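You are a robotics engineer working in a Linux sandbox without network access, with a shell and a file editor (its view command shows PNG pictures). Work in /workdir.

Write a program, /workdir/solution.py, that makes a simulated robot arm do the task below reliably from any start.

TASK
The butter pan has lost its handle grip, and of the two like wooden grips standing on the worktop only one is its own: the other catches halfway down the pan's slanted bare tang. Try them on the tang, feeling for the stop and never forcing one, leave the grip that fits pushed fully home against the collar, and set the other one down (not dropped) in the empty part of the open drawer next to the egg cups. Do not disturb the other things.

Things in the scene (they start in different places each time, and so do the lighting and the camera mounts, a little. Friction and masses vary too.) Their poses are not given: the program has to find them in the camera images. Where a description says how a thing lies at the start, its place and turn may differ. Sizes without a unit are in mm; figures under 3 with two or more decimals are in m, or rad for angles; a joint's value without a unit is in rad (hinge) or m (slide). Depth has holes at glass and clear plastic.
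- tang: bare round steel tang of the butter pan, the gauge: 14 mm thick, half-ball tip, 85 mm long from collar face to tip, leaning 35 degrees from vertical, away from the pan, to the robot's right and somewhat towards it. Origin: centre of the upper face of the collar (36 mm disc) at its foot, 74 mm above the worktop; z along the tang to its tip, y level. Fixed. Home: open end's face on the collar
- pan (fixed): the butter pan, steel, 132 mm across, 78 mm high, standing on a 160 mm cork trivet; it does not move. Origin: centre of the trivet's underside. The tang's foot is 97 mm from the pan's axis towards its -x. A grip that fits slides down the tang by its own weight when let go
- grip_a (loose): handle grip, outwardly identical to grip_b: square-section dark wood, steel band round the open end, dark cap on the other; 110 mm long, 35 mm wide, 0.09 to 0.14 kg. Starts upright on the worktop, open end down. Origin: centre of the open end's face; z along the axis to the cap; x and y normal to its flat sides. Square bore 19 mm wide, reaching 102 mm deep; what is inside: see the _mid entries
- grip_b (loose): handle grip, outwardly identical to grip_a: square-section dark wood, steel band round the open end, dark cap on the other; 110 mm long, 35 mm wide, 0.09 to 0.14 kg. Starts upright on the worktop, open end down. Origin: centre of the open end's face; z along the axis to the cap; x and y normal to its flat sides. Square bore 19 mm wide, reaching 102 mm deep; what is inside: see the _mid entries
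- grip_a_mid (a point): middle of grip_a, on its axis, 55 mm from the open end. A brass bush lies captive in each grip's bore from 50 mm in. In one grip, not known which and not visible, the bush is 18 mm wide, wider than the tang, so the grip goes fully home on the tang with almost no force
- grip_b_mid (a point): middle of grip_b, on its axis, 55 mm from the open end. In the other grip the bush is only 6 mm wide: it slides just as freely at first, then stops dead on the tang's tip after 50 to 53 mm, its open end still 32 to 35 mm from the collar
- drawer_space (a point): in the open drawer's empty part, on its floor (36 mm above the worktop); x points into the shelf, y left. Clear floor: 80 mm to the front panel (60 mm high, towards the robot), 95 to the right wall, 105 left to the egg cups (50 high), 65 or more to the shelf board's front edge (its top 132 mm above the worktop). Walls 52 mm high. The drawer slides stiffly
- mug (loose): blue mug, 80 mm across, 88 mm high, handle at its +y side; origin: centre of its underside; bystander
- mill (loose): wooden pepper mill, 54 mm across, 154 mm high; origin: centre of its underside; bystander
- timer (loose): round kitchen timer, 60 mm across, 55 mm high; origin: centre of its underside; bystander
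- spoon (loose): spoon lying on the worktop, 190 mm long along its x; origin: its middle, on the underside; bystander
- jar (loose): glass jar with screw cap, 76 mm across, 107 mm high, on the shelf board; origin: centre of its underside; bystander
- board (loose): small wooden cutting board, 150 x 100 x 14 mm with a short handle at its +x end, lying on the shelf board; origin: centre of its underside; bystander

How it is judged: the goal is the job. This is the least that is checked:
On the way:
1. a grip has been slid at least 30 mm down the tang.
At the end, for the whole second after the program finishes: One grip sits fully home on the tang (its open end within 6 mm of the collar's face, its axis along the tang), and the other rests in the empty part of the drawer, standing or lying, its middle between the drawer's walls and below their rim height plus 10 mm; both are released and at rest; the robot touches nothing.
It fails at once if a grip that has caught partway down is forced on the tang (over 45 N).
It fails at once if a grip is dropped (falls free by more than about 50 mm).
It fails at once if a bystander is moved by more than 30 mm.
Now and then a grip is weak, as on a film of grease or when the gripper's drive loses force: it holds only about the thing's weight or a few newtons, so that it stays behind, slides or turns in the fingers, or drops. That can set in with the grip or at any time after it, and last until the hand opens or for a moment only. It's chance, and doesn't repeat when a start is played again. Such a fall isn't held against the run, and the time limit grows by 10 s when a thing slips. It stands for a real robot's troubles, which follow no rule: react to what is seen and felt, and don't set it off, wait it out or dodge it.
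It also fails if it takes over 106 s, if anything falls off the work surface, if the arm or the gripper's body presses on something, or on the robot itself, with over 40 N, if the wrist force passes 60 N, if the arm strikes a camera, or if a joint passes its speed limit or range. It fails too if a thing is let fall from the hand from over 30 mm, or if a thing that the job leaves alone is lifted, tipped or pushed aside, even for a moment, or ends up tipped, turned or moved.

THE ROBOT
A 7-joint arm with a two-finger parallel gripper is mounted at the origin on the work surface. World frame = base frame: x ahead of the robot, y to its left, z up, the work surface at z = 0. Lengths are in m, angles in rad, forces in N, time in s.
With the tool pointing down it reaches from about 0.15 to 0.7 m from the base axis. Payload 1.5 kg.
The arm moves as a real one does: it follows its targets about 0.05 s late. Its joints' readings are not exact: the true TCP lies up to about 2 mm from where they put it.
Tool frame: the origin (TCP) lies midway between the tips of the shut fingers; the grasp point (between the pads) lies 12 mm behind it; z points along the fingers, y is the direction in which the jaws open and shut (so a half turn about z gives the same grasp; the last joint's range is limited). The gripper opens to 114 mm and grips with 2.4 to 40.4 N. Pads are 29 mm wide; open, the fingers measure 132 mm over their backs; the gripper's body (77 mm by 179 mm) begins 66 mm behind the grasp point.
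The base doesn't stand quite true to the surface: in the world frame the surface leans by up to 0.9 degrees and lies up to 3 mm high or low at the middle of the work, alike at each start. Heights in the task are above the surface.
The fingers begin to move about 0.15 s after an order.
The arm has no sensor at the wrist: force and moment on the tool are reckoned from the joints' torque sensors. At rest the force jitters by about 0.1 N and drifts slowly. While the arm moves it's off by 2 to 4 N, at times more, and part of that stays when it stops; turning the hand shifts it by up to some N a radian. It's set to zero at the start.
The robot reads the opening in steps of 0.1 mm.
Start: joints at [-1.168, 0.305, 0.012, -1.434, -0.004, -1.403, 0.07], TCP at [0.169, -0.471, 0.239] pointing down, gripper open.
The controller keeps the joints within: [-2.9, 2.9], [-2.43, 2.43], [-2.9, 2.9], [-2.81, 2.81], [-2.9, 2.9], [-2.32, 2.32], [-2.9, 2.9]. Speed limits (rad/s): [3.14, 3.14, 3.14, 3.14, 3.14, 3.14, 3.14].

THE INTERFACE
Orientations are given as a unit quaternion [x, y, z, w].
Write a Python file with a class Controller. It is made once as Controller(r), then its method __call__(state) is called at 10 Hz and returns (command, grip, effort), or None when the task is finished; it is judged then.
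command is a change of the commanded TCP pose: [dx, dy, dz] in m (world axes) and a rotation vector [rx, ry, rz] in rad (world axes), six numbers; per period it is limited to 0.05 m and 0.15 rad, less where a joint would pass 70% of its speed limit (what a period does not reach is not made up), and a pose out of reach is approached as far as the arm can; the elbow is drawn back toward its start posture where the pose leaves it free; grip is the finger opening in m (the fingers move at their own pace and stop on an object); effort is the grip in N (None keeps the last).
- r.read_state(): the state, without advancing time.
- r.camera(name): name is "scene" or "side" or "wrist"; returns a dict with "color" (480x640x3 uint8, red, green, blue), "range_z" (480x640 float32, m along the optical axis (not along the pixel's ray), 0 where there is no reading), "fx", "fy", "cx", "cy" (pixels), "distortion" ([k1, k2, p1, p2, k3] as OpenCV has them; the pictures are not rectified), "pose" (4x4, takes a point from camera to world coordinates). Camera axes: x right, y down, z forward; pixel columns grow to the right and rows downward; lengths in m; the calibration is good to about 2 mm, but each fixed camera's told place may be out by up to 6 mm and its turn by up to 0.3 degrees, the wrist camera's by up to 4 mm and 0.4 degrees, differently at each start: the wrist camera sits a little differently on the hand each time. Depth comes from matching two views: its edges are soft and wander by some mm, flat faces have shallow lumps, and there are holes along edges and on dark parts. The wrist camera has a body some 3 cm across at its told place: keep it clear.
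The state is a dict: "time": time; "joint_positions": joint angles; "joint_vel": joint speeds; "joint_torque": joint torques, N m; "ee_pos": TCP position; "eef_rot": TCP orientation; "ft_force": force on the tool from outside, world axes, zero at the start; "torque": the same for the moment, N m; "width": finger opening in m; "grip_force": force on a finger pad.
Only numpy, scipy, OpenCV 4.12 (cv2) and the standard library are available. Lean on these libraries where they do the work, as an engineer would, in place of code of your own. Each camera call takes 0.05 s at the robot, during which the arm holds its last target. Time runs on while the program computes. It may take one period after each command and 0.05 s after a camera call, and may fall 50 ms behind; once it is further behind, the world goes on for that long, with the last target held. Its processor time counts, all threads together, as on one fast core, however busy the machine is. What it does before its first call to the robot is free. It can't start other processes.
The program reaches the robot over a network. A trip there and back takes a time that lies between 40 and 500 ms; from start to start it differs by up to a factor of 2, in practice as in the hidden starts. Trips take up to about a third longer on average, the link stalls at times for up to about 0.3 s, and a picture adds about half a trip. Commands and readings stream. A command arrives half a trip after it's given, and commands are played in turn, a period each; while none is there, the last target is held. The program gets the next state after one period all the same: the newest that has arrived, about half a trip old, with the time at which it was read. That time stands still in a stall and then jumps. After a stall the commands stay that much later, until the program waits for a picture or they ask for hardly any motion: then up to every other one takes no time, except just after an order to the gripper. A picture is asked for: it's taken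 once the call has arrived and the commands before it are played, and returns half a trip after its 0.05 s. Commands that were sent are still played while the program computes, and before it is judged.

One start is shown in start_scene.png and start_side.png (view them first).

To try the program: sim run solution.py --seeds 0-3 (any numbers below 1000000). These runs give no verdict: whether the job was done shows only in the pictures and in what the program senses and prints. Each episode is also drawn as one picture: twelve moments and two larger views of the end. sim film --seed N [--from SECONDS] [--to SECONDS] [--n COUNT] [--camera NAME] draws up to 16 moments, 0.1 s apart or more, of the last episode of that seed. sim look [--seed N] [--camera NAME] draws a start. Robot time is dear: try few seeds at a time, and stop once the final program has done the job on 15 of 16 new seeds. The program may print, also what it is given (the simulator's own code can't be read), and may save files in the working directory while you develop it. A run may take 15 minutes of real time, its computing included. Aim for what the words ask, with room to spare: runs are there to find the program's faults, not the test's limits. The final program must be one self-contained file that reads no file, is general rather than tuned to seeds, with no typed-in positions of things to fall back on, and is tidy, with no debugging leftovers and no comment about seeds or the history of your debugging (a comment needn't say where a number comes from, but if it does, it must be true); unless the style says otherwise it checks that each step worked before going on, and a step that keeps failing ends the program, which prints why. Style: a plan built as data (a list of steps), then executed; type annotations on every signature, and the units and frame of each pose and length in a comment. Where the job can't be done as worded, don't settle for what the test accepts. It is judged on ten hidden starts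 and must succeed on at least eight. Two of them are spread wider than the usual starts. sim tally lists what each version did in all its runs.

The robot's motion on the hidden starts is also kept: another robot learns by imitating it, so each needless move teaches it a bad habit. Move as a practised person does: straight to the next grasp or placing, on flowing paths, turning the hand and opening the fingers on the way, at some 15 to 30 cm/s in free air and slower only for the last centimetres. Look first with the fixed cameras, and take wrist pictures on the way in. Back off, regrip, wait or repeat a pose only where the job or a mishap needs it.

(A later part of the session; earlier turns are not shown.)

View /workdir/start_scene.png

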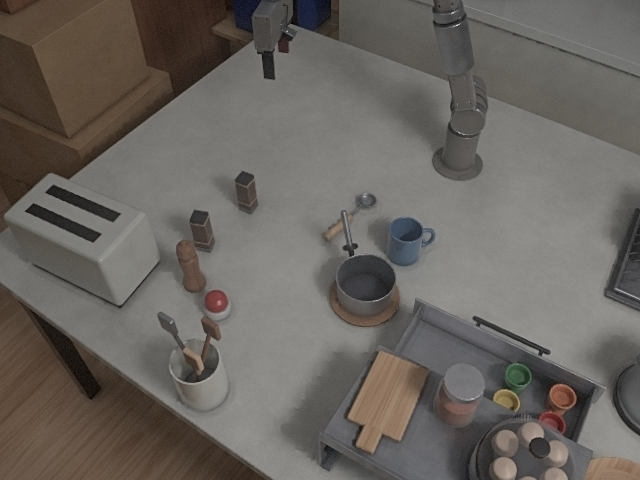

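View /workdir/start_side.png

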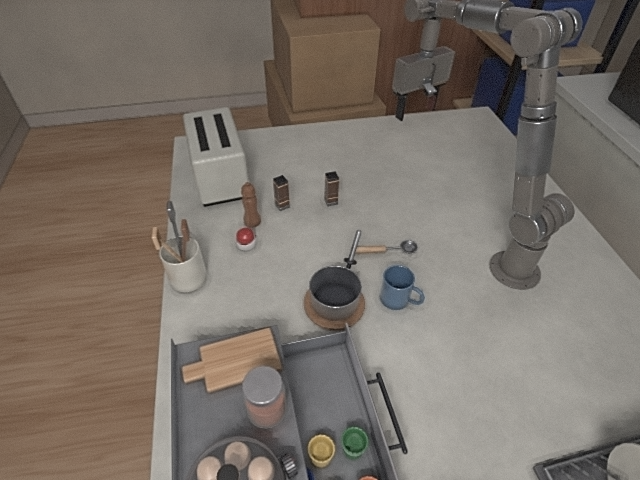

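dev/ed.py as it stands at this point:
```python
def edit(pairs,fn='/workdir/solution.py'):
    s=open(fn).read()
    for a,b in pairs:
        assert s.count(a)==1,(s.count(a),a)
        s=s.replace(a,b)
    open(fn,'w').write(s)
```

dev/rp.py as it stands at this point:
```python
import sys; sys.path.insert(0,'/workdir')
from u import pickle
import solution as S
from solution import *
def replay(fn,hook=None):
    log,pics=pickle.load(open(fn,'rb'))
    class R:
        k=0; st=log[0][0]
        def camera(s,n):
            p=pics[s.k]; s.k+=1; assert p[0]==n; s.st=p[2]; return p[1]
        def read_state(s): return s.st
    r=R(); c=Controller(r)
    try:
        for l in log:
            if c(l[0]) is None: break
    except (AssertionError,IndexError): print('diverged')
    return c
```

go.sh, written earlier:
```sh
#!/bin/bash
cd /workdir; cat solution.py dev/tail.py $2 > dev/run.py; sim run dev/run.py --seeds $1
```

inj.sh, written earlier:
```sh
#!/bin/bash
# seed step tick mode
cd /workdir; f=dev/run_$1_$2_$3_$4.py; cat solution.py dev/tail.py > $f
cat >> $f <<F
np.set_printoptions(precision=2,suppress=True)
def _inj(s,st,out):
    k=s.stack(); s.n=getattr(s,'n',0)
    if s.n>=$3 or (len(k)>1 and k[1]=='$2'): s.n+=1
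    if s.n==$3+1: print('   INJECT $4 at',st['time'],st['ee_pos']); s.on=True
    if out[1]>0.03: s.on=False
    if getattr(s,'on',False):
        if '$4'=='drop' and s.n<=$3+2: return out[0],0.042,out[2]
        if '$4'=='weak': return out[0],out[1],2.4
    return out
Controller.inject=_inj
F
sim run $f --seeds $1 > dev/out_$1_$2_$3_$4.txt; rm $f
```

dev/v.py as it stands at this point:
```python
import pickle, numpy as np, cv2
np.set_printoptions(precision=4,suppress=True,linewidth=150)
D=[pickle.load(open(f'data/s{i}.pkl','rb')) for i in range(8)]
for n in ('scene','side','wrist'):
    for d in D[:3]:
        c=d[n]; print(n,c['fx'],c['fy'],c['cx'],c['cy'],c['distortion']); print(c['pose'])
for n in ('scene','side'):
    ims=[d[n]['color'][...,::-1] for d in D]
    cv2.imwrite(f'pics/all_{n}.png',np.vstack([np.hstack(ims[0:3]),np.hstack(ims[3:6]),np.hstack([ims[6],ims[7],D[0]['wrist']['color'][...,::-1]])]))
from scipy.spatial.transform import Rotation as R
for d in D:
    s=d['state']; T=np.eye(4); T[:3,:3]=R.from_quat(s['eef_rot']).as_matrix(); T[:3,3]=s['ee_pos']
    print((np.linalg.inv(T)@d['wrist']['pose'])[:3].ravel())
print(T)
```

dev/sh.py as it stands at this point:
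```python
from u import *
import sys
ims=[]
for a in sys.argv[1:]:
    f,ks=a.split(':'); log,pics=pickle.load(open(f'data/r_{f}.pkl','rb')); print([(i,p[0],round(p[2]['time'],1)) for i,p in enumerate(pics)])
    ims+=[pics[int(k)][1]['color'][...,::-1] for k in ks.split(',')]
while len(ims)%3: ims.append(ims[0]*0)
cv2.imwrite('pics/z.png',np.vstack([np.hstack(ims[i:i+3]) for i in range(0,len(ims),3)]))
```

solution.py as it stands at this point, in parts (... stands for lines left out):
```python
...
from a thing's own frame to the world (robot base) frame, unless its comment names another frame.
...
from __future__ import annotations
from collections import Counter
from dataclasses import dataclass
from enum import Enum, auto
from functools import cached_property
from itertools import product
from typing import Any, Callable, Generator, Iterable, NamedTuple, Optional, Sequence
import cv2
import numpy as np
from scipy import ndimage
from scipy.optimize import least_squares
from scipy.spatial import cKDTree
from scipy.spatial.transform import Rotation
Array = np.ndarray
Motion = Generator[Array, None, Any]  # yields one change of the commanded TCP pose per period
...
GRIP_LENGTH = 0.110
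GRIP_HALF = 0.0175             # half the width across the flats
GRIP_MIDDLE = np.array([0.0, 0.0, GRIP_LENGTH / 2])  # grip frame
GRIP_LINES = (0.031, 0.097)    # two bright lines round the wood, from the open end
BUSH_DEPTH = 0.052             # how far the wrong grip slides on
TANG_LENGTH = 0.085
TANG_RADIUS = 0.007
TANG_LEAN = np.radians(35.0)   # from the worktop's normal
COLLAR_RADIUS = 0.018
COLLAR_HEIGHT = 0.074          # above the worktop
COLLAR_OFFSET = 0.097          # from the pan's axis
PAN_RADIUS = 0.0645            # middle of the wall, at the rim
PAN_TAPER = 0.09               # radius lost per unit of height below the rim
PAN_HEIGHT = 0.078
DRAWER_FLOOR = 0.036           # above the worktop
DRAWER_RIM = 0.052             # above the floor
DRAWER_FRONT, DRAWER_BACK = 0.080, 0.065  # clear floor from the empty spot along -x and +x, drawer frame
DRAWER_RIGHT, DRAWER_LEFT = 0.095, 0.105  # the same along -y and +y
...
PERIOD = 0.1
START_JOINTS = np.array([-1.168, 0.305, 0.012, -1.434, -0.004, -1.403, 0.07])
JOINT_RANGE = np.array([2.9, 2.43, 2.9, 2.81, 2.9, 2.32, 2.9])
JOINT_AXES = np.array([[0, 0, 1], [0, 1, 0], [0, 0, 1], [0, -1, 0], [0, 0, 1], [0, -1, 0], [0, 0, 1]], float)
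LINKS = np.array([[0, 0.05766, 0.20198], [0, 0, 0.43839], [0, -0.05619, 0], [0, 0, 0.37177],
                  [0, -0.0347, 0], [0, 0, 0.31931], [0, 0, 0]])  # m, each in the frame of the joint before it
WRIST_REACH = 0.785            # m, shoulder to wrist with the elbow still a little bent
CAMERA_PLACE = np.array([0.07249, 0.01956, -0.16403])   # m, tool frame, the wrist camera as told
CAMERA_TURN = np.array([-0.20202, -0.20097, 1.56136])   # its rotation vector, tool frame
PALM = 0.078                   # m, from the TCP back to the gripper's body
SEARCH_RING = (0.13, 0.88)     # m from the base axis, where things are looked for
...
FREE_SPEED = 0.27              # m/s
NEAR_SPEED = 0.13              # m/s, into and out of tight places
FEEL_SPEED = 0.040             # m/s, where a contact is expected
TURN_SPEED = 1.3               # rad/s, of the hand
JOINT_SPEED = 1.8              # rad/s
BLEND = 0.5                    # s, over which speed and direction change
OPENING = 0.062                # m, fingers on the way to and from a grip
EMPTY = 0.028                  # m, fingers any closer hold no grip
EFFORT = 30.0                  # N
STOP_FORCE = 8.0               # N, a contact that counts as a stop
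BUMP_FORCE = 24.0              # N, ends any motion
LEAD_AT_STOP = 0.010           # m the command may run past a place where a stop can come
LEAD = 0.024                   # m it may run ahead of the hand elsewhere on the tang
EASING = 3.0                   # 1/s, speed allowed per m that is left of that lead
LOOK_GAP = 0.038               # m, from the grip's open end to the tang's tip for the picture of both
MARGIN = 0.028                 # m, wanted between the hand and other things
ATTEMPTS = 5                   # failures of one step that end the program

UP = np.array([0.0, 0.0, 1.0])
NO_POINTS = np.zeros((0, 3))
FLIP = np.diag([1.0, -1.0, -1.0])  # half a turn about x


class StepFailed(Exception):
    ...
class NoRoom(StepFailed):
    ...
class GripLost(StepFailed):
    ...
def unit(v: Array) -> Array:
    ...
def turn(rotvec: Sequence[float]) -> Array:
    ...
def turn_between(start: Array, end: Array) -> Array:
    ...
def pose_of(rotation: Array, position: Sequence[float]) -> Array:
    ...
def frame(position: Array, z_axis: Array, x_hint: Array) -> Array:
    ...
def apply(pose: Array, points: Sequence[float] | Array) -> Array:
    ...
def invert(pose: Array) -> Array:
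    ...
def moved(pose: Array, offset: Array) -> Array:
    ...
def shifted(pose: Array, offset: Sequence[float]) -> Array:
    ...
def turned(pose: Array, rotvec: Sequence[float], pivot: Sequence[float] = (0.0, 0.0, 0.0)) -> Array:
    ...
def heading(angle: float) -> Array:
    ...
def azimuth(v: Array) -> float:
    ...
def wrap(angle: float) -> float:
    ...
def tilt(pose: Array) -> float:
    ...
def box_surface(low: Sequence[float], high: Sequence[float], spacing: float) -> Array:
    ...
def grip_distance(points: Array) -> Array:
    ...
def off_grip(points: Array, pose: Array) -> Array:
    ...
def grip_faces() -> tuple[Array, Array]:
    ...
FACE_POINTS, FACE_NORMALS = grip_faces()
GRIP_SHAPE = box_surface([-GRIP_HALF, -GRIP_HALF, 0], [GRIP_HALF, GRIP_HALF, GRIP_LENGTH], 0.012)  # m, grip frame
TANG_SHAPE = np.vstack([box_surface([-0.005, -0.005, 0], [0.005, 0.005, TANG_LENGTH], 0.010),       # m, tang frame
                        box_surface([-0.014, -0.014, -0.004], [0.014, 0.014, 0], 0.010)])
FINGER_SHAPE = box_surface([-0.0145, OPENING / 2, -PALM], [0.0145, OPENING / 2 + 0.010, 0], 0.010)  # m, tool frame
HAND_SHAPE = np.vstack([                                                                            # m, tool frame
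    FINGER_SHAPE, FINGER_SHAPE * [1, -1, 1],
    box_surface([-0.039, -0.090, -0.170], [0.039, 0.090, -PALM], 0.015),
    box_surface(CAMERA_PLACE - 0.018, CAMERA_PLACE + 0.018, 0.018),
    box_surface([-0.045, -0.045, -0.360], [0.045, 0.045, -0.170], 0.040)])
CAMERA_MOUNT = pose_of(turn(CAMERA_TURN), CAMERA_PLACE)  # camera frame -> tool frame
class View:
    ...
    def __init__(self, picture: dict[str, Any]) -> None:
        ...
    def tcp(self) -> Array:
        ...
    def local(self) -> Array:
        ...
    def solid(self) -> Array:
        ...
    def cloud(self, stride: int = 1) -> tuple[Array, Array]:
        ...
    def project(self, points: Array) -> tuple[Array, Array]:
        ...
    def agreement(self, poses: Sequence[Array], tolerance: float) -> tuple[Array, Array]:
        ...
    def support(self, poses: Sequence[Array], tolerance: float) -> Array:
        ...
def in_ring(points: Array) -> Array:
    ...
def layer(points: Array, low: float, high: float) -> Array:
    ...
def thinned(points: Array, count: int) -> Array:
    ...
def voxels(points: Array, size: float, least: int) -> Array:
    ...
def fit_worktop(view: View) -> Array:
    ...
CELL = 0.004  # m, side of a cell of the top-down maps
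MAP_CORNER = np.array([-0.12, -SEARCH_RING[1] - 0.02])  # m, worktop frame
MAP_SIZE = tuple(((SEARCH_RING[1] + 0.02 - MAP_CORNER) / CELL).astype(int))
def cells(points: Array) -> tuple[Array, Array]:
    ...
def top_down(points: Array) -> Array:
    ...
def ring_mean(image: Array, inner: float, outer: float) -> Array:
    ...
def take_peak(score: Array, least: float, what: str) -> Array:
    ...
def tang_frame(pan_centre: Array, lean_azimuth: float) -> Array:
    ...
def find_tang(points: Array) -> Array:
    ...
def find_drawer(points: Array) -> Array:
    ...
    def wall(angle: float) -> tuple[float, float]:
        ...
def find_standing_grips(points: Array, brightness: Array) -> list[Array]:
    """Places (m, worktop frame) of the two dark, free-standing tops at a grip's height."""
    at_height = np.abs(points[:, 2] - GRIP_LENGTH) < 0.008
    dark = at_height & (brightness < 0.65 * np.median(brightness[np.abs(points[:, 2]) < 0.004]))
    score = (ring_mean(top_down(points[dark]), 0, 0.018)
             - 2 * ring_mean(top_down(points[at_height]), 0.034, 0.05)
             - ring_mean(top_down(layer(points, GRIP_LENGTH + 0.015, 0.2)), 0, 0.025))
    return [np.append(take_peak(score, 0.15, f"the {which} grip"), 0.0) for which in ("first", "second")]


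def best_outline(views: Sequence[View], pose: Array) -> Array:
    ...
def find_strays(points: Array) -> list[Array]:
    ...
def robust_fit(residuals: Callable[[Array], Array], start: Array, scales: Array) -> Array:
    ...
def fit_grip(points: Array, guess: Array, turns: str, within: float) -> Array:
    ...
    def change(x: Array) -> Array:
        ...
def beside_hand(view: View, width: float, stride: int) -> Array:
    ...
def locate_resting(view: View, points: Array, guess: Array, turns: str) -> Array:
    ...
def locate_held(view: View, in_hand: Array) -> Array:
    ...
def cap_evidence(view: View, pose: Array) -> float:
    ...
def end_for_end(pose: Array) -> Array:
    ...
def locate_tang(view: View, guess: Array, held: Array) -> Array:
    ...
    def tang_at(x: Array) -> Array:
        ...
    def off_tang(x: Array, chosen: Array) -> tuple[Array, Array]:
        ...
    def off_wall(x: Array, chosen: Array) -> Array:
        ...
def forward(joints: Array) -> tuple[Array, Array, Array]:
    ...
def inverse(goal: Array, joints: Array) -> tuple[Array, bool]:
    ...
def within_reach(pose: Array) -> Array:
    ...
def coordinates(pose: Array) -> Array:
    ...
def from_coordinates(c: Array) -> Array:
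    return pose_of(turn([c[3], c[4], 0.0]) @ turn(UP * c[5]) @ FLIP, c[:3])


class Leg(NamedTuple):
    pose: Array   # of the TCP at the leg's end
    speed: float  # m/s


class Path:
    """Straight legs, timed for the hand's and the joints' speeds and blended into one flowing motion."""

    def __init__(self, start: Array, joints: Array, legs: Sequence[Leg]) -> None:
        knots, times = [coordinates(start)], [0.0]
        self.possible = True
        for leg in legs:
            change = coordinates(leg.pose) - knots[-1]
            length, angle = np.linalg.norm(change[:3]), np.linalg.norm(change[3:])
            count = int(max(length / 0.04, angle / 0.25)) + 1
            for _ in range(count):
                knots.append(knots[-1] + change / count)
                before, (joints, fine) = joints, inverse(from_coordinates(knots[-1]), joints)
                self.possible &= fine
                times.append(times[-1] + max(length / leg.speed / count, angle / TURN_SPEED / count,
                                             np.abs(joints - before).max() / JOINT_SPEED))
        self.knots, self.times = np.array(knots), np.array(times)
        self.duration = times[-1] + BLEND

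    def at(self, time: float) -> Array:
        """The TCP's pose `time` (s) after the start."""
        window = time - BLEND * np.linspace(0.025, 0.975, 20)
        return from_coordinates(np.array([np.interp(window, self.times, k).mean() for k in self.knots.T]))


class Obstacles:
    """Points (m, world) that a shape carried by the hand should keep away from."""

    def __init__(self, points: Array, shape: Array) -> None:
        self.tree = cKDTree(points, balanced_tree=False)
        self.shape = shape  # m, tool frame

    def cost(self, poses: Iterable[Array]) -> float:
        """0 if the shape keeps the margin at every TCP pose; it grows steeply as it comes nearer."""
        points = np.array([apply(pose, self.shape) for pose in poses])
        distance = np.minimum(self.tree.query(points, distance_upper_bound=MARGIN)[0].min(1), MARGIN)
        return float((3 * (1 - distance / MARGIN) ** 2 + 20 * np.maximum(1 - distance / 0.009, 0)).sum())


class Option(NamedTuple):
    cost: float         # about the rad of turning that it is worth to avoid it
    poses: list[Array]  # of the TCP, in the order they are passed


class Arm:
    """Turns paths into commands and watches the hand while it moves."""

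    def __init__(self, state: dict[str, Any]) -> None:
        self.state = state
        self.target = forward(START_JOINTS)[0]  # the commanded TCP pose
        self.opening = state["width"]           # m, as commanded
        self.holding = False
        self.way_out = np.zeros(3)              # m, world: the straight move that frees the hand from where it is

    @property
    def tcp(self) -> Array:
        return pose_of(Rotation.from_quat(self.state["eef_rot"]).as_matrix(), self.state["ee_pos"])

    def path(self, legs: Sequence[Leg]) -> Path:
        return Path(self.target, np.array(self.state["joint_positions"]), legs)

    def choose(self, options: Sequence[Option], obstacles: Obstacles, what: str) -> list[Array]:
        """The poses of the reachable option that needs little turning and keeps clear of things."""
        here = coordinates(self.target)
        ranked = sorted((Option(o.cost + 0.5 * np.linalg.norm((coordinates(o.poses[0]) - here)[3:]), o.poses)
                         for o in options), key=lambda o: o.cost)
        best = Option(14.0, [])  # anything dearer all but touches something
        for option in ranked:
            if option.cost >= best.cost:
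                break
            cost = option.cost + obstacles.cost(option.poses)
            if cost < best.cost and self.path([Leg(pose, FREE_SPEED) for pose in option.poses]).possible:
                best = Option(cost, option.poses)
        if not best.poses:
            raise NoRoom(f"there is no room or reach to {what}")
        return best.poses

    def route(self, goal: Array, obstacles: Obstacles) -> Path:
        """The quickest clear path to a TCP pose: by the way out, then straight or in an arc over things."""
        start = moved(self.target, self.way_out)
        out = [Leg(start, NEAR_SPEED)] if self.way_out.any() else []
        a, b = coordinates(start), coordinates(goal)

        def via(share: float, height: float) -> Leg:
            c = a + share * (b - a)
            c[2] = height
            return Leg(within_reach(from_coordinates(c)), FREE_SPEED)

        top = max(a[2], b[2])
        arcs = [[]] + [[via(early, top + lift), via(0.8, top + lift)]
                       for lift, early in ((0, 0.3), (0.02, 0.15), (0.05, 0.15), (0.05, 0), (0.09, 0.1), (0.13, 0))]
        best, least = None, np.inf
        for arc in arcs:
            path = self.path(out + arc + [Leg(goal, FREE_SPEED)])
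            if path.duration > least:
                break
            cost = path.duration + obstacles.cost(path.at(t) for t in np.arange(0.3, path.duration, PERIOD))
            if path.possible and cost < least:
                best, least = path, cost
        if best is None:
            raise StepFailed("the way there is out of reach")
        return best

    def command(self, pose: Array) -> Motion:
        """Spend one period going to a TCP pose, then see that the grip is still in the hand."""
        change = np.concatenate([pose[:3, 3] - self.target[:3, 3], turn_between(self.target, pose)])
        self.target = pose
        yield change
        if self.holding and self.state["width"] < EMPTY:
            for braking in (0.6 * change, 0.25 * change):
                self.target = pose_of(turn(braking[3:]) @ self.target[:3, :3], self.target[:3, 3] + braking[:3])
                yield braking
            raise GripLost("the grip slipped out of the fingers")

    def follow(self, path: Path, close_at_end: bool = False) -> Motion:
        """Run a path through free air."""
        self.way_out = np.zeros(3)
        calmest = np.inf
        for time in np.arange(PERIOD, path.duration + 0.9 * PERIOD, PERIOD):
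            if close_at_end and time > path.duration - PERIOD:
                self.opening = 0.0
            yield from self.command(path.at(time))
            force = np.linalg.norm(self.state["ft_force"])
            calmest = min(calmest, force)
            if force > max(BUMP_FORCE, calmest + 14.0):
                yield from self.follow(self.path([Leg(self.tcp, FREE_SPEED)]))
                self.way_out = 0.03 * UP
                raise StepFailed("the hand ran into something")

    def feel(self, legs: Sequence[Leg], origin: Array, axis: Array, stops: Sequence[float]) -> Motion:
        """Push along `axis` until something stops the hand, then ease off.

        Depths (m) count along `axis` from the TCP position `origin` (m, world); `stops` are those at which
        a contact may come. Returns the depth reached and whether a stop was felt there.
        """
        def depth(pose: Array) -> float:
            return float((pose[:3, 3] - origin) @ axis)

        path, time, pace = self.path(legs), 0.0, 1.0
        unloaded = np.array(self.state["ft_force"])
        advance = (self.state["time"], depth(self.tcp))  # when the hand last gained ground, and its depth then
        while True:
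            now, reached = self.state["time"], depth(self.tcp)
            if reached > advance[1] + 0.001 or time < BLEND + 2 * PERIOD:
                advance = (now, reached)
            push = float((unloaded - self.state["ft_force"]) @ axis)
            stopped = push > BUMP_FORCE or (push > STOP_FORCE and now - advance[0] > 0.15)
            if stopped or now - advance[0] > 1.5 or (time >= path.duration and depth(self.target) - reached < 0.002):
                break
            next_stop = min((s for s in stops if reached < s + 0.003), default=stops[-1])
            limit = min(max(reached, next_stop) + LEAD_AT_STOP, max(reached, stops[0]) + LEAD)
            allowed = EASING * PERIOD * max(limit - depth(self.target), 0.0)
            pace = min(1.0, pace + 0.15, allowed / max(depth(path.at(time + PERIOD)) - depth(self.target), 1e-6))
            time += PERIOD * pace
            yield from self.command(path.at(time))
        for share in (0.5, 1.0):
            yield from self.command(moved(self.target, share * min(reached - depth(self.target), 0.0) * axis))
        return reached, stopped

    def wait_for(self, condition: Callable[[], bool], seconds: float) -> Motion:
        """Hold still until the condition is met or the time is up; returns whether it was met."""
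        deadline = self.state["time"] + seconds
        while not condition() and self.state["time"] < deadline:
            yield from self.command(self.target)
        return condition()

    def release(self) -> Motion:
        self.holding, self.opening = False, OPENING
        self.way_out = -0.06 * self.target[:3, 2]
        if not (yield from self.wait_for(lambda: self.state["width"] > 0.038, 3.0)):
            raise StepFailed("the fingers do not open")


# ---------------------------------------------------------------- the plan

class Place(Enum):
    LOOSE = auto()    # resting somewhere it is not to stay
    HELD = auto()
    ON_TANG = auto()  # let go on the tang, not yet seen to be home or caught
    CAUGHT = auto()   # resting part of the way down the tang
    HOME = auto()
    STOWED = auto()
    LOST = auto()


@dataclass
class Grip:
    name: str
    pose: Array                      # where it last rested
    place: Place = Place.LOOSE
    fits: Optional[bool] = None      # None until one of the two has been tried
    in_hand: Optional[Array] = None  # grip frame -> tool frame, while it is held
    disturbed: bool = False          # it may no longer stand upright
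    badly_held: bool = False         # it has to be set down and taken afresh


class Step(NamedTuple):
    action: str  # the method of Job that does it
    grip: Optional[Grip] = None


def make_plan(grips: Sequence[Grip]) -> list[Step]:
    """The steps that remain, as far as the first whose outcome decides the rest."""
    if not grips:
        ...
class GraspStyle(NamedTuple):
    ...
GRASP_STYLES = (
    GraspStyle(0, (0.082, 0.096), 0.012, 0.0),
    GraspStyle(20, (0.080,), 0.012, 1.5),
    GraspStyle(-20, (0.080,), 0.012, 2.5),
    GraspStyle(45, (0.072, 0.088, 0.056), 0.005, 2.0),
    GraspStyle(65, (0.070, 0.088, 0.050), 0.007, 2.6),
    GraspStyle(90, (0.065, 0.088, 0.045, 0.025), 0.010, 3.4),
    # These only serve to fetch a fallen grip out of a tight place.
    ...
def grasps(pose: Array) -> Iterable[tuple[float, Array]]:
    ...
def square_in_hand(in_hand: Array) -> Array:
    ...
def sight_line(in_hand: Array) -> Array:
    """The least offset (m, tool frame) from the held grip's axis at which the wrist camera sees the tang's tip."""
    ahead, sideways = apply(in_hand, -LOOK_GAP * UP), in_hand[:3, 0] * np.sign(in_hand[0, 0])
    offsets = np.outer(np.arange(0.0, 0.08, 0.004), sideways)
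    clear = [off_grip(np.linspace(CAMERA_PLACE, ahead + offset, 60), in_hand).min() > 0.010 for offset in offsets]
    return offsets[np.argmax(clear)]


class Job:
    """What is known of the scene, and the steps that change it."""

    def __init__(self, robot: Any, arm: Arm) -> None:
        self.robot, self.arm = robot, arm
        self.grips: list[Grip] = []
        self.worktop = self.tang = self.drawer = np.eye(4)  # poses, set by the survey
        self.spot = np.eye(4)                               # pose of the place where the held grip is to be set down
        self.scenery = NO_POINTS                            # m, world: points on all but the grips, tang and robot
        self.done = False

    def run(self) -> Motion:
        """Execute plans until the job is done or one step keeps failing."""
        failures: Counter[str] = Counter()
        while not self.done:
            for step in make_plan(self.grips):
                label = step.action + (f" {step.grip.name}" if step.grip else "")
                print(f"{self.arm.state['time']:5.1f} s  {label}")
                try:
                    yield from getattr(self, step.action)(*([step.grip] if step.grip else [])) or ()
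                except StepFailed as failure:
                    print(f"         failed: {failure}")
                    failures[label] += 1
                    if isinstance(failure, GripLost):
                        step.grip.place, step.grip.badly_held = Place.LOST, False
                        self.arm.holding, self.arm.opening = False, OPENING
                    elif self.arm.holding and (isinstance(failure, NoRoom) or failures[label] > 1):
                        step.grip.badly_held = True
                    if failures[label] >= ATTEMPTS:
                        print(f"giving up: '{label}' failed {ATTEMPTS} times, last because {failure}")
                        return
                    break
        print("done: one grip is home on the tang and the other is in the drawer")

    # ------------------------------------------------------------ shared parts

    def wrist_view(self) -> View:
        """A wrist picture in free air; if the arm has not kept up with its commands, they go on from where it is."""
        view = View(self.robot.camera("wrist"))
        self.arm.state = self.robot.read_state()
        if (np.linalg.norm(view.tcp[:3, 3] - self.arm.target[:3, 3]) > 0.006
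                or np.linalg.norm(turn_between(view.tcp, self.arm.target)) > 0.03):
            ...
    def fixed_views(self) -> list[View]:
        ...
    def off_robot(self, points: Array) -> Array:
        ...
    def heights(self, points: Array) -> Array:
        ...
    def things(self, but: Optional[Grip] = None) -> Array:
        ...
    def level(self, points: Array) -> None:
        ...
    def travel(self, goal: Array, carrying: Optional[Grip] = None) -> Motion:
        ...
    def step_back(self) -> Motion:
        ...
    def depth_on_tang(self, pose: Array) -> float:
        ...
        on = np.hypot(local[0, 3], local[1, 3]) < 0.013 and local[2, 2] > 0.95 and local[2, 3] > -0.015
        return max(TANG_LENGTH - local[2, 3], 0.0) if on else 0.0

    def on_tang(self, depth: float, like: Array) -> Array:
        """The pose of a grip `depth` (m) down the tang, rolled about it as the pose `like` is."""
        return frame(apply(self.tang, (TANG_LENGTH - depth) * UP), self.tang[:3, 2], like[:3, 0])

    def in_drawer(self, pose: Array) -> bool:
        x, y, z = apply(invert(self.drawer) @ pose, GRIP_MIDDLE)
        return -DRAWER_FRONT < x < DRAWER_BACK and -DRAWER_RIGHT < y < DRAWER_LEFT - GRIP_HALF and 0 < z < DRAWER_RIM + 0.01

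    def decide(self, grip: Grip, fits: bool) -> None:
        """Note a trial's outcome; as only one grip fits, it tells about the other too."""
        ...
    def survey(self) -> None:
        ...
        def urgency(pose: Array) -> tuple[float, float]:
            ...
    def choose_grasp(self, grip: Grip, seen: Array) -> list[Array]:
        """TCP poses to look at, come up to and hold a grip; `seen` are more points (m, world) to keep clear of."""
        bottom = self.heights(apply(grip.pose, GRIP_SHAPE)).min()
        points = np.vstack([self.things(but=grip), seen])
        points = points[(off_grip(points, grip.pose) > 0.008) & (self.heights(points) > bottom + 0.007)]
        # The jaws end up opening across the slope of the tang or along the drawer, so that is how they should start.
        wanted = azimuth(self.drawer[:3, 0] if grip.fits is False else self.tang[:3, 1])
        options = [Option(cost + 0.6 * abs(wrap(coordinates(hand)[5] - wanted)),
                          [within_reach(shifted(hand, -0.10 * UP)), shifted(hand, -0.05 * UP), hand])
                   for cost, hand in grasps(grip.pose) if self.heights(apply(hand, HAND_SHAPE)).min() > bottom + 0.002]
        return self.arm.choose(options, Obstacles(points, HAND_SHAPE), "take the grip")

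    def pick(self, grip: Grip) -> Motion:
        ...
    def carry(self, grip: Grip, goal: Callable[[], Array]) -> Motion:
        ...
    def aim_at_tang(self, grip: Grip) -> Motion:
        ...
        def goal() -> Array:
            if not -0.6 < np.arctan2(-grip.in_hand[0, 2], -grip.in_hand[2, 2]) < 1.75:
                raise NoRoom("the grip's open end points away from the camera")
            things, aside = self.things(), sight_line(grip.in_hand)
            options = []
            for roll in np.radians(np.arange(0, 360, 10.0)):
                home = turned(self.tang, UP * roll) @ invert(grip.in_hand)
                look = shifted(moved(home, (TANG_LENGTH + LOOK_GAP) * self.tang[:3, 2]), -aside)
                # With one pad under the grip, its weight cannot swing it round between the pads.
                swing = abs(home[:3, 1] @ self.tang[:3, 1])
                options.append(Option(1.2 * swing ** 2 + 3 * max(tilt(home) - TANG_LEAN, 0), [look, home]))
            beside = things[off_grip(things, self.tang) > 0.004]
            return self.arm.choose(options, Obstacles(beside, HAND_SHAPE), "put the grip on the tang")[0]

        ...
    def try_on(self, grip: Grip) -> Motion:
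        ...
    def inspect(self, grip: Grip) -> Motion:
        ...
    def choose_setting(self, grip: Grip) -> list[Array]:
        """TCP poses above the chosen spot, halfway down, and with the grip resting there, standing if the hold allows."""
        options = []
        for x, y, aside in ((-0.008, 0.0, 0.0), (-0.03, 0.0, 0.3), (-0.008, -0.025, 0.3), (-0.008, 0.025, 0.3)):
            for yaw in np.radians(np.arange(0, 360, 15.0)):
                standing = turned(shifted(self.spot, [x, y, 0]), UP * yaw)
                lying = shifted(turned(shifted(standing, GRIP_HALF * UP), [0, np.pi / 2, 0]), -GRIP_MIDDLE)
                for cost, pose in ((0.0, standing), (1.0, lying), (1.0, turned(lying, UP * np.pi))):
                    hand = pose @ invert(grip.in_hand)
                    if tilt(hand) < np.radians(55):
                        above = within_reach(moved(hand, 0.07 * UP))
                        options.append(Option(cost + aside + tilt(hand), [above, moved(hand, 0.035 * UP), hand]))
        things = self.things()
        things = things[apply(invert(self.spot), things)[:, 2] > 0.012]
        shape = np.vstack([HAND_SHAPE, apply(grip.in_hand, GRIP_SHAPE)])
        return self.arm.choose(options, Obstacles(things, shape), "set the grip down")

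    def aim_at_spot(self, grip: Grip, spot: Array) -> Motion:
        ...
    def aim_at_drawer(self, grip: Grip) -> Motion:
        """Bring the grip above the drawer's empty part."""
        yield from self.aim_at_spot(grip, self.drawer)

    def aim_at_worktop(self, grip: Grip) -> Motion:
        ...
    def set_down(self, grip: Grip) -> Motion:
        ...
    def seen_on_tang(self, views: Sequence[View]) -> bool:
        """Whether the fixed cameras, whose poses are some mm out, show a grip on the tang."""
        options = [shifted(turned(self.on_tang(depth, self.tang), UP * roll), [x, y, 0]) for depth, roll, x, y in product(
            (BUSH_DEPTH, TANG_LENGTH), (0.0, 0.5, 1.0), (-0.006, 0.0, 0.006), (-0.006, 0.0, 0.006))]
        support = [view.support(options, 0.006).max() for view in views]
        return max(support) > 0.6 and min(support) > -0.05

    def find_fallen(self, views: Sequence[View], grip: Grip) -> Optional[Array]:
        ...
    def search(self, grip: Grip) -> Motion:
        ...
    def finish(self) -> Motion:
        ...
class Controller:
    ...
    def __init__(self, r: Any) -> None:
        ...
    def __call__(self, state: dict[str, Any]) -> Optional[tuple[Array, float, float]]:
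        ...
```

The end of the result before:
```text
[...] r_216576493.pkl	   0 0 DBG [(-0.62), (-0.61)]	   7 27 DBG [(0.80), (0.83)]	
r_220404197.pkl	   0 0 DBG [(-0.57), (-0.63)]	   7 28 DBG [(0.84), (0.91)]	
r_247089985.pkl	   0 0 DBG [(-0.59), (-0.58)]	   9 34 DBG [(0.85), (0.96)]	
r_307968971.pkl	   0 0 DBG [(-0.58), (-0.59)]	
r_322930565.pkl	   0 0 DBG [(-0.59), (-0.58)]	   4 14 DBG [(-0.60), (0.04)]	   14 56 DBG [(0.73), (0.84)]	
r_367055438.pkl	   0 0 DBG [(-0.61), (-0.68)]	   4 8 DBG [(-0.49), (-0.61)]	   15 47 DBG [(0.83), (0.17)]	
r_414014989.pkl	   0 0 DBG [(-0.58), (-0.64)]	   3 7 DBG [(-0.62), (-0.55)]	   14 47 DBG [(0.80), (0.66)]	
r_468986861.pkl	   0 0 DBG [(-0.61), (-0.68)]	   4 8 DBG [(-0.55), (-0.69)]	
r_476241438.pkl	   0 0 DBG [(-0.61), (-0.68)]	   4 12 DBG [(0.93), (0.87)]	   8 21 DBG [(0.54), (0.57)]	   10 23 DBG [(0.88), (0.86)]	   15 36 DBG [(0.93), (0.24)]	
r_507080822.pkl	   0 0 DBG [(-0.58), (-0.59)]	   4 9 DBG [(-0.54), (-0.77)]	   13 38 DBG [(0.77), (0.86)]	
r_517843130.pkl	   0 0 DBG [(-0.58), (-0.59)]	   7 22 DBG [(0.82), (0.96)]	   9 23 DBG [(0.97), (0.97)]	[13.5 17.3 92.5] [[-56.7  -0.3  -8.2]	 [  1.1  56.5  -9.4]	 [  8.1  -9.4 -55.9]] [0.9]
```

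```bash
cd /workdir; cat > dev/e6.py <<'E'
from ed import edit
s=open('/workdir/solution.py').read()
a=s.index("    def run(self)"); b=s.index("    # ------------------------------------------------------------ shared parts")
s=s[:a]+'''    def run(self) -> Motion:
        """Execute plans until the job is done or one step keeps failing."""
        tries: Counter[str] = Counter()
        reasons: dict[str, str] = {}
        while not self.done:
            for step in make_plan(self.grips):
                tries[step.label] += 1
                if tries[step.label] > ATTEMPTS:
                    print(f"giving up after {ATTEMPTS} tries of '{step.label}': {reasons.get(step.label, 'it gets the job no further')}")
                    return
                print(f"{self.arm.state['time']:5.1f} s  {step.label}")
                action = getattr(self, step.action)
                try:
                    yield from (action(step.grip) if step.grip else action()) or ()
                except StepFailed as failure:
                    print(f"         failed: {failure}")
                    if isinstance(failure, GripLost):
                        step.grip.place, step.grip.badly_held = Place.LOST, False
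                        self.arm.holding, self.arm.opening = False, OPENING
                    elif self.arm.holding and (isinstance(failure, NoRoom) or step.label in reasons):
                        step.grip.badly_held = True
                    reasons[step.label] = str(failure)
                    break
        print("done: one grip is home on the tang and the other is in the drawer")

'''+s[b:]
open('/workdir/solution.py','w').write(s)
edit([
("    grip: Optional[Grip] = None\n","""    grip: Optional[Grip] = None

    @property
    def label(self) -> str:
        return f"{self.action} {self.grip.name}" if self.grip else self.action
"""),
("ATTEMPTS = 5                   # failures of one step that end the program","ATTEMPTS = 6                   # tries of one step after which the program gives up"),
("max(support) > 0.6 and min(support) > -0.05","max(support) > 0.4 and min(support) > -0.2"),
("""        yield from self.aim_at_spot(grip, self.drawer)
""","""        yield from self.aim_at_spot(grip, self.drawer)
        self.drawer = self.spot
"""),
("""    score = (ring_mean(top_down(points[dark]), 0, 0.018)
""","""    score = (ring_mean(0.5 * top_down(points[dark]) + 0.5 * top_down(points[at_height]), 0, 0.018)
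"""),
("of the two dark, free-standing tops at a grip's height.","of the two free-standing tops at a grip's height; dark ones count double."),
("take_peak(score, 0.15,","take_peak(score, 0.2,"),
])
E
python3 dev/e6.py; cat > dev/t8.py <<'E'
from rp import *
import glob
np.set_printoptions(precision=2,suppress=True)
op=S.take_peak
def tp(score,least,what):
    print(what[4:9],round(float(score.max()),2),end='  '); r=op(score,least,what)
    if 'second' in what: print('third',round(float(score.max()),2))
    return r
S.take_peak=tp
D=[pickle.load(open(f'data/s{i}.pkl','rb')) for i in range(8)]
for f in ('216576493','214671754','220404197'):
    l,p=pickle.load(open(f'data/r_{f}.pkl','rb')); D.append({'scene':p[0][1],'side':p[1][1],'state':l[0][0]})
class R:
    def __init__(s,d): s.d=d
    def camera(s,n): return s.d[n]
    def read_state(s): return s.d['state']
J=[]
for d in D: j=Job(R(d),Arm(d['state'])); j.survey(); J.append(j)
S.take_peak=op
def go(j,path):
    a=j.arm; q=np.array(a.state['joint_positions']); m=0
    for t in np.arange(0.1,path.duration+.09,.1):
        q2,ok=inverse(path.at(t),q); m=max(m,abs(q2-q).max()*10); q=q2
    a.target=path.at(99); a.state=dict(a.state,joint_positions=q); a.way_out=np.zeros(3); j.m=max(j.m,m); j.poss&=path.possible
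rng=np.random.default_rng(1); bad=0
for n in range(60):
    j=J[n%len(J)]; a=j.arm=Arm(D[0]['state']); j.m=0; j.poss=True; j.clear=1
    if not hasattr(j,'sc'): j.sc=j.scenery[(np.linalg.norm(j.scenery[:,:2]-j.tang[:2,3],axis=1)>0.19)|(j.scenery[:,1]>0.14)]
    j.scenery=j.sc
    while True:
        c=np.array([rng.uniform(.42,.76),rng.uniform(-.12,.07)]); az=np.radians(rng.uniform(-150,-70)); j.tang=j.worktop@tang_frame(c,az)
        for g in j.grips: g.pose=turned(shifted(j.worktop,[rng.uniform(.3,.7),rng.uniform(-.55,-.08),0]),UP*rng.uniform(0,2)); g.place=Place.LOOSE; g.fits=None
        P=[g.pose[:2,3] for g in j.grips]
        if np.linalg.norm(P[0]-P[1])>.07 and all(np.hypot(*p)<.77 and cKDTree(j.things(but=g)[:,:2]).query(p)[0]>0.05 and np.linalg.norm(p-c)>.12 for p,g in zip(P,j.grips)) and cKDTree(j.sc[:,:2]).query(apply(j.tang,UP*.11)[:2])[0]>.07: break
    j.grips.sort(key=lambda g:np.linalg.norm((g.pose[:3,3]-apply(j.tang,UP*.11))[:2]))
    def trav(goal,g=None):
        shape=np.vstack([HAND_SHAPE, apply(g.in_hand, GRIP_SHAPE)]) if g else HAND_SHAPE
        o=Obstacles(j.things(),shape); p=a.route(goal,o); go(j,p)
        j.clear=min(j.clear,min(o.tree.query(apply(p.at(t),shape))[0].min() for t in np.arange(.9,p.duration,.1)))
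    class Got(Exception): pass
    try:
        info=[]
        for k,g in enumerate(j.grips):
            look,near,hand=j.choose_grasp(g,NO_POINTS); trav(look); go(j,a.path([Leg(near,.2),Leg(hand,.13)]))
            g.place=Place.HELD; g.in_hand=square_in_hand(invert(hand)@g.pose); a.way_out=.03*UP; info.append(round(np.degrees(tilt(hand))))
            if k==0:
                def carry(gg,goal): trav(goal(),gg); raise Got(); yield
                j.carry=carry
                try: next(j.aim_at_tang(g))
                except Got: pass
                g.pose=j.on_tang(.085,a.target@g.in_hand); go(j,a.path([Leg(g.pose@invert(g.in_hand),.04)])); g.place=Place.HOME; a.way_out=-.06*a.target[:3,2]; j.grips[1].fits=False
            else:
                j.spot=j.drawer; ps=j.choose_setting(g); trav(ps[0],g)
        if j.m>2.1 or not j.poss or j.clear<0.012 or max(info)>5: print(n,'q',round(j.m,2),j.poss,round(j.clear,3),info,c,round(np.degrees(az)),P)
    except StepFailed as e: print(n,'FAIL',e,k,c,round(np.degrees(az)),[g.pose[:2,3] for g in j.grips])
E
python3 dev/t8.py
```

```text
pan 0.83  drawe 1.0  first 0.83  secon 0.71  third 0.11
pan 0.78  drawe 1.0  first 0.86  secon 0.75  third 0.05
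pan 0.78  drawe 1.0  first 0.83  secon 0.59  third 0.14
pan 0.87  drawe 1.0  first 0.88  secon 0.71  third 0.1
pan 0.87  drawe 1.0  first 0.84  secon 0.83  third 0.19
pan 0.79  drawe 1.0  first 0.78  secon 0.64  third 0.13
pan 0.81  drawe 1.0  first 0.78  secon 0.71  third 0.2
pan 0.86  drawe 1.0  first 0.8  secon 0.75  third 0.19
pan 0.79  drawe 1.0  first 0.82  secon 0.68  third 0.19
pan 0.84  drawe 1.0  first 0.86  secon 0.78  third 0.11
pan 0.81  drawe 1.0  first 0.87  secon 0.68  third 0.11
10 FAIL there is no room or reach to put the grip on the tang 0 [ 0.68 -0.01] -77 [array([ 0.58, -0.31]), array([ 0.5 , -0.45])]
16 FAIL there is no room or reach to put the grip on the tang 0 [0.74 0.03] -96 [array([ 0.64, -0.11]), array([ 0.35, -0.38])]
33 FAIL there is no room or reach to put the grip on the tang 0 [0.71 0.06] -75 [array([ 0.54, -0.31]), array([ 0.34, -0.3 ])]
36 FAIL there is no room or reach to put the grip on the tang 0 [0.59 0.03] -70 [array([ 0.49, -0.41]), array([ 0.45, -0.5 ])]
37 FAIL there is no room or reach to put the grip on the tang 0 [0.69 0.05] -72 [array([ 0.47, -0.17]), array([ 0.45, -0.43])]
43 FAIL there is no room or reach to put the grip on the tang 0 [0.71 0.02] -72 [array([ 0.34, -0.2 ]), array([ 0.3 , -0.35])]
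49 FAIL there is no room or reach to put the grip on the tang 0 [ 0.53 -0.01] -70 [array([ 0.42, -0.33]), array([ 0.57, -0.45])]
53 FAIL there is no room or reach to put the grip on the tang 0 [ 0.63 -0.05] -85 [array([ 0.48, -0.27]), array([ 0.35, -0.33])]
```

```bash
cd /workdir; cat > dev/e7.py <<'E'
from ed import edit
edit([
("""        options = [Option(cost + 0.6 * abs(wrap(coordinates(hand)[5] - wanted)),
                          [within_reach(shifted(hand, -0.10 * UP)), shifted(hand, -0.05 * UP), hand])
                   for cost, hand in grasps(grip.pose) if self.heights(apply(hand, HAND_SHAPE)).min() > bottom + 0.002]
""","""        options = []
        for cost, hand in grasps(grip.pose):
            if self.heights(apply(hand, HAND_SHAPE)).min() > bottom + 0.002:
                cost += 0.6 * abs(wrap(coordinates(hand)[5] - wanted))
                if grip.fits is not False and not self.reaches_tang(invert(hand) @ grip.pose):
                    cost += 5.0
                options.append(Option(cost, [within_reach(shifted(hand, -0.10 * UP)), shifted(hand, -0.05 * UP), hand]))
"""),
("""    def in_drawer(self""","""    def reaches_tang(self, in_hand: Array) -> bool:
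        \"\"\"Whether the arm is long enough to bring a grip held like this before the tang's tip, at the best roll.\"\"\"
        wrist = apply(invert(in_hand), -LINKS[5]) + (TANG_LENGTH + LOOK_GAP) * UP  # m, tang frame
        shoulder = apply(invert(self.tang), LINKS[0, 2] * UP)                      # m, tang frame
        return np.hypot(wrist[2] - shoulder[2], np.hypot(*wrist[:2]) - np.hypot(*shoulder[:2])) < WRIST_REACH + 0.012

    def in_drawer(self"""),
("m.name" if 0 else "take_peak(score, 0.2,","take_peak(score, 0.25,"),
])
E
python3 dev/e7.py; python3 dev/t8.py | tail -n +12; rm data/r_*; dev/inj.sh 3 try_on 22 drop; cat dev/out_3_try_on_22_drop.txt;  dev/go.sh 9
```

```text
5 q 0.85 True 0.026 [20, 1] [ 0.72 -0.04] -103 [array([ 0.31, -0.23]), array([ 0.63, -0.13])]
10 FAIL the way there is out of reach 1 [ 0.68 -0.01] -77 [array([ 0.7, -0.1]), array([ 0.5 , -0.45])]
16 FAIL the way there is out of reach 1 [0.74 0.03] -96 [array([ 0.73, -0.07]), array([ 0.35, -0.38])]
19 FAIL the way there is out of reach 1 [0.74 0.  ] -103 [array([ 0.72, -0.09]), array([ 0.33, -0.53])]
33 q 1.52 True 0.034 [44, 1] [0.71 0.06] -75 [array([ 0.54, -0.31]), array([ 0.34, -0.3 ])]
36 q 1.45 True 0.035 [20, 0] [0.59 0.03] -70 [array([ 0.49, -0.41]), array([ 0.45, -0.5 ])]
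37 FAIL the way there is out of reach 1 [0.69 0.05] -72 [array([ 0.72, -0.04]), array([ 0.45, -0.43])]
38 q 1.08 True 0.034 [20, 1] [ 0.5  -0.06] -73 [array([ 0.44, -0.41]), array([ 0.35, -0.32])]
40 q 1.22 True 0.025 [20, 1] [0.58 0.01] -81 [array([ 0.46, -0.22]), array([ 0.33, -0.49])]
43 FAIL the way there is out of reach 1 [0.71 0.02] -72 [array([ 0.73, -0.07]), array([ 0.3 , -0.35])]
49 q 1.35 True 0.024 [20, 1] [ 0.53 -0.01] -70 [array([ 0.42, -0.33]), array([ 0.57, -0.45])]
53 FAIL the way there is out of reach 1 [ 0.63 -0.05] -85 [array([ 0.64, -0.15]), array([ 0.35, -0.33])]
seed 3: ran (25.26 s, 1.68 s of it while the program computed)
  peaks (forces smoothed over 0.04 s; joint_speed as a share of its limit): {'wrist_N': 30.73, 'joint_speed': 0.3}
  printed:
      0.0 s  survey
      0.5 s  pick grip 1
               # locate_resting [ 490.38 -458.76   -2.7 ] d [-3.61 -4.76 -0.44] rot [-0.01 -0.02  3.4 ] sup 1.00
      5.3 s  aim_at_tang grip 1
               # locate_held [ 0.89  0.5  69.59] ang -0.0 sup 1.00
               # locate_tang tip [ 426.4  -147.47  144.09] d [ 1.27 -1.63  1.18] az -120.1 was -122.0
      7.8 s  try_on grip 1
       INJECT drop at 10.35 [ 0.41 -0.17  0.18]
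               # locate_held [ -1.93  -0.84 108.74] ang -0.4 sup 0.86
             a stop felt at 47.2 mm; the grip is 85.2 mm on
             grip 1 fits
     12.8 s  pick grip 2
               # locate_resting [ 548.49 -240.69   -0.38] d [-5.51 -2.68  0.43] rot [ 0.02  0.03 -5.2 ] sup 1.00
     16.8 s  aim_at_drawer grip 2
               # locate_held [ 0.76  0.18 70.2 ] ang -0.0 sup 0.98
     19.9 s  set_down grip 2
     22.1 s  finish
    done: one grip is home on the tang and the other is in the drawer
    /workdir/data/r_895044921.pkl
seed 3 drawn, picture: /workdir/pics/film_32_3.png
1 run
seed 9: ran (34.22 s, 2.17 s of it while the program computed)
  peaks (forces smoothed over 0.04 s; joint_speed as a share of its limit): {'wrist_N': 24.33, 'joint_speed': 0.31}
  printed:
      0.0 s  survey
      0.6 s  pick grip 1
               # locate_resting [ 493.9 -249.    -2.9] d [-4.1 -7.   0. ] rot [ 0.   0.  -3.1] sup 1.00
      5.5 s  aim_at_tang grip 1
               # locate_held [ 0.6  1.6 83. ] ang 0.4 sup 0.97
               # locate_tang tip [ 531.8 -205.7  140.7] d [ 0.6  1.2 -0.5] az -119.4 was -117.6
      7.7 s  try_on grip 1
               # locate_held [ 0.7  1.2 82.8] ang 0.4 sup 1.00
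             a stop felt at 53.0 mm; the grip is 53.1 mm on
             grip 1 catches
     11.1 s  aim_at_drawer grip 1
               # locate_held [ 0.5  1.2 83.1] ang 0.3 sup 1.00
     15.7 s  set_down grip 1
     18.0 s  pick grip 2
               # locate_resting [ 486.5 -336.9   -3.7] d [-3.5 -2.9  0.6] rot [-0.  -0.1  5. ] sup 1.00
     23.7 s  aim_at_tang grip 2
               # locate_held [-3.   2.1 67.8] ang 0.3 sup 1.00
               # locate_tang tip [ 531.1 -205.4  140.3] d [-0.7  0.3 -0.4] az -119.5 was -119.4
     25.5 s  try_on grip 2
               # locate_held [-2.9  2.4 67.8] ang 0.4 sup 0.98
             a stop felt at 84.3 mm; the grip is 84.2 mm on
             grip 2 fits
     31.1 s  finish
    done: one grip is home on the tang and the other is in the drawer
    /workdir/data/r_951249773.pkl
seed 9 drawn, picture: /workdir/pics/film_33_9.png
1 run
```

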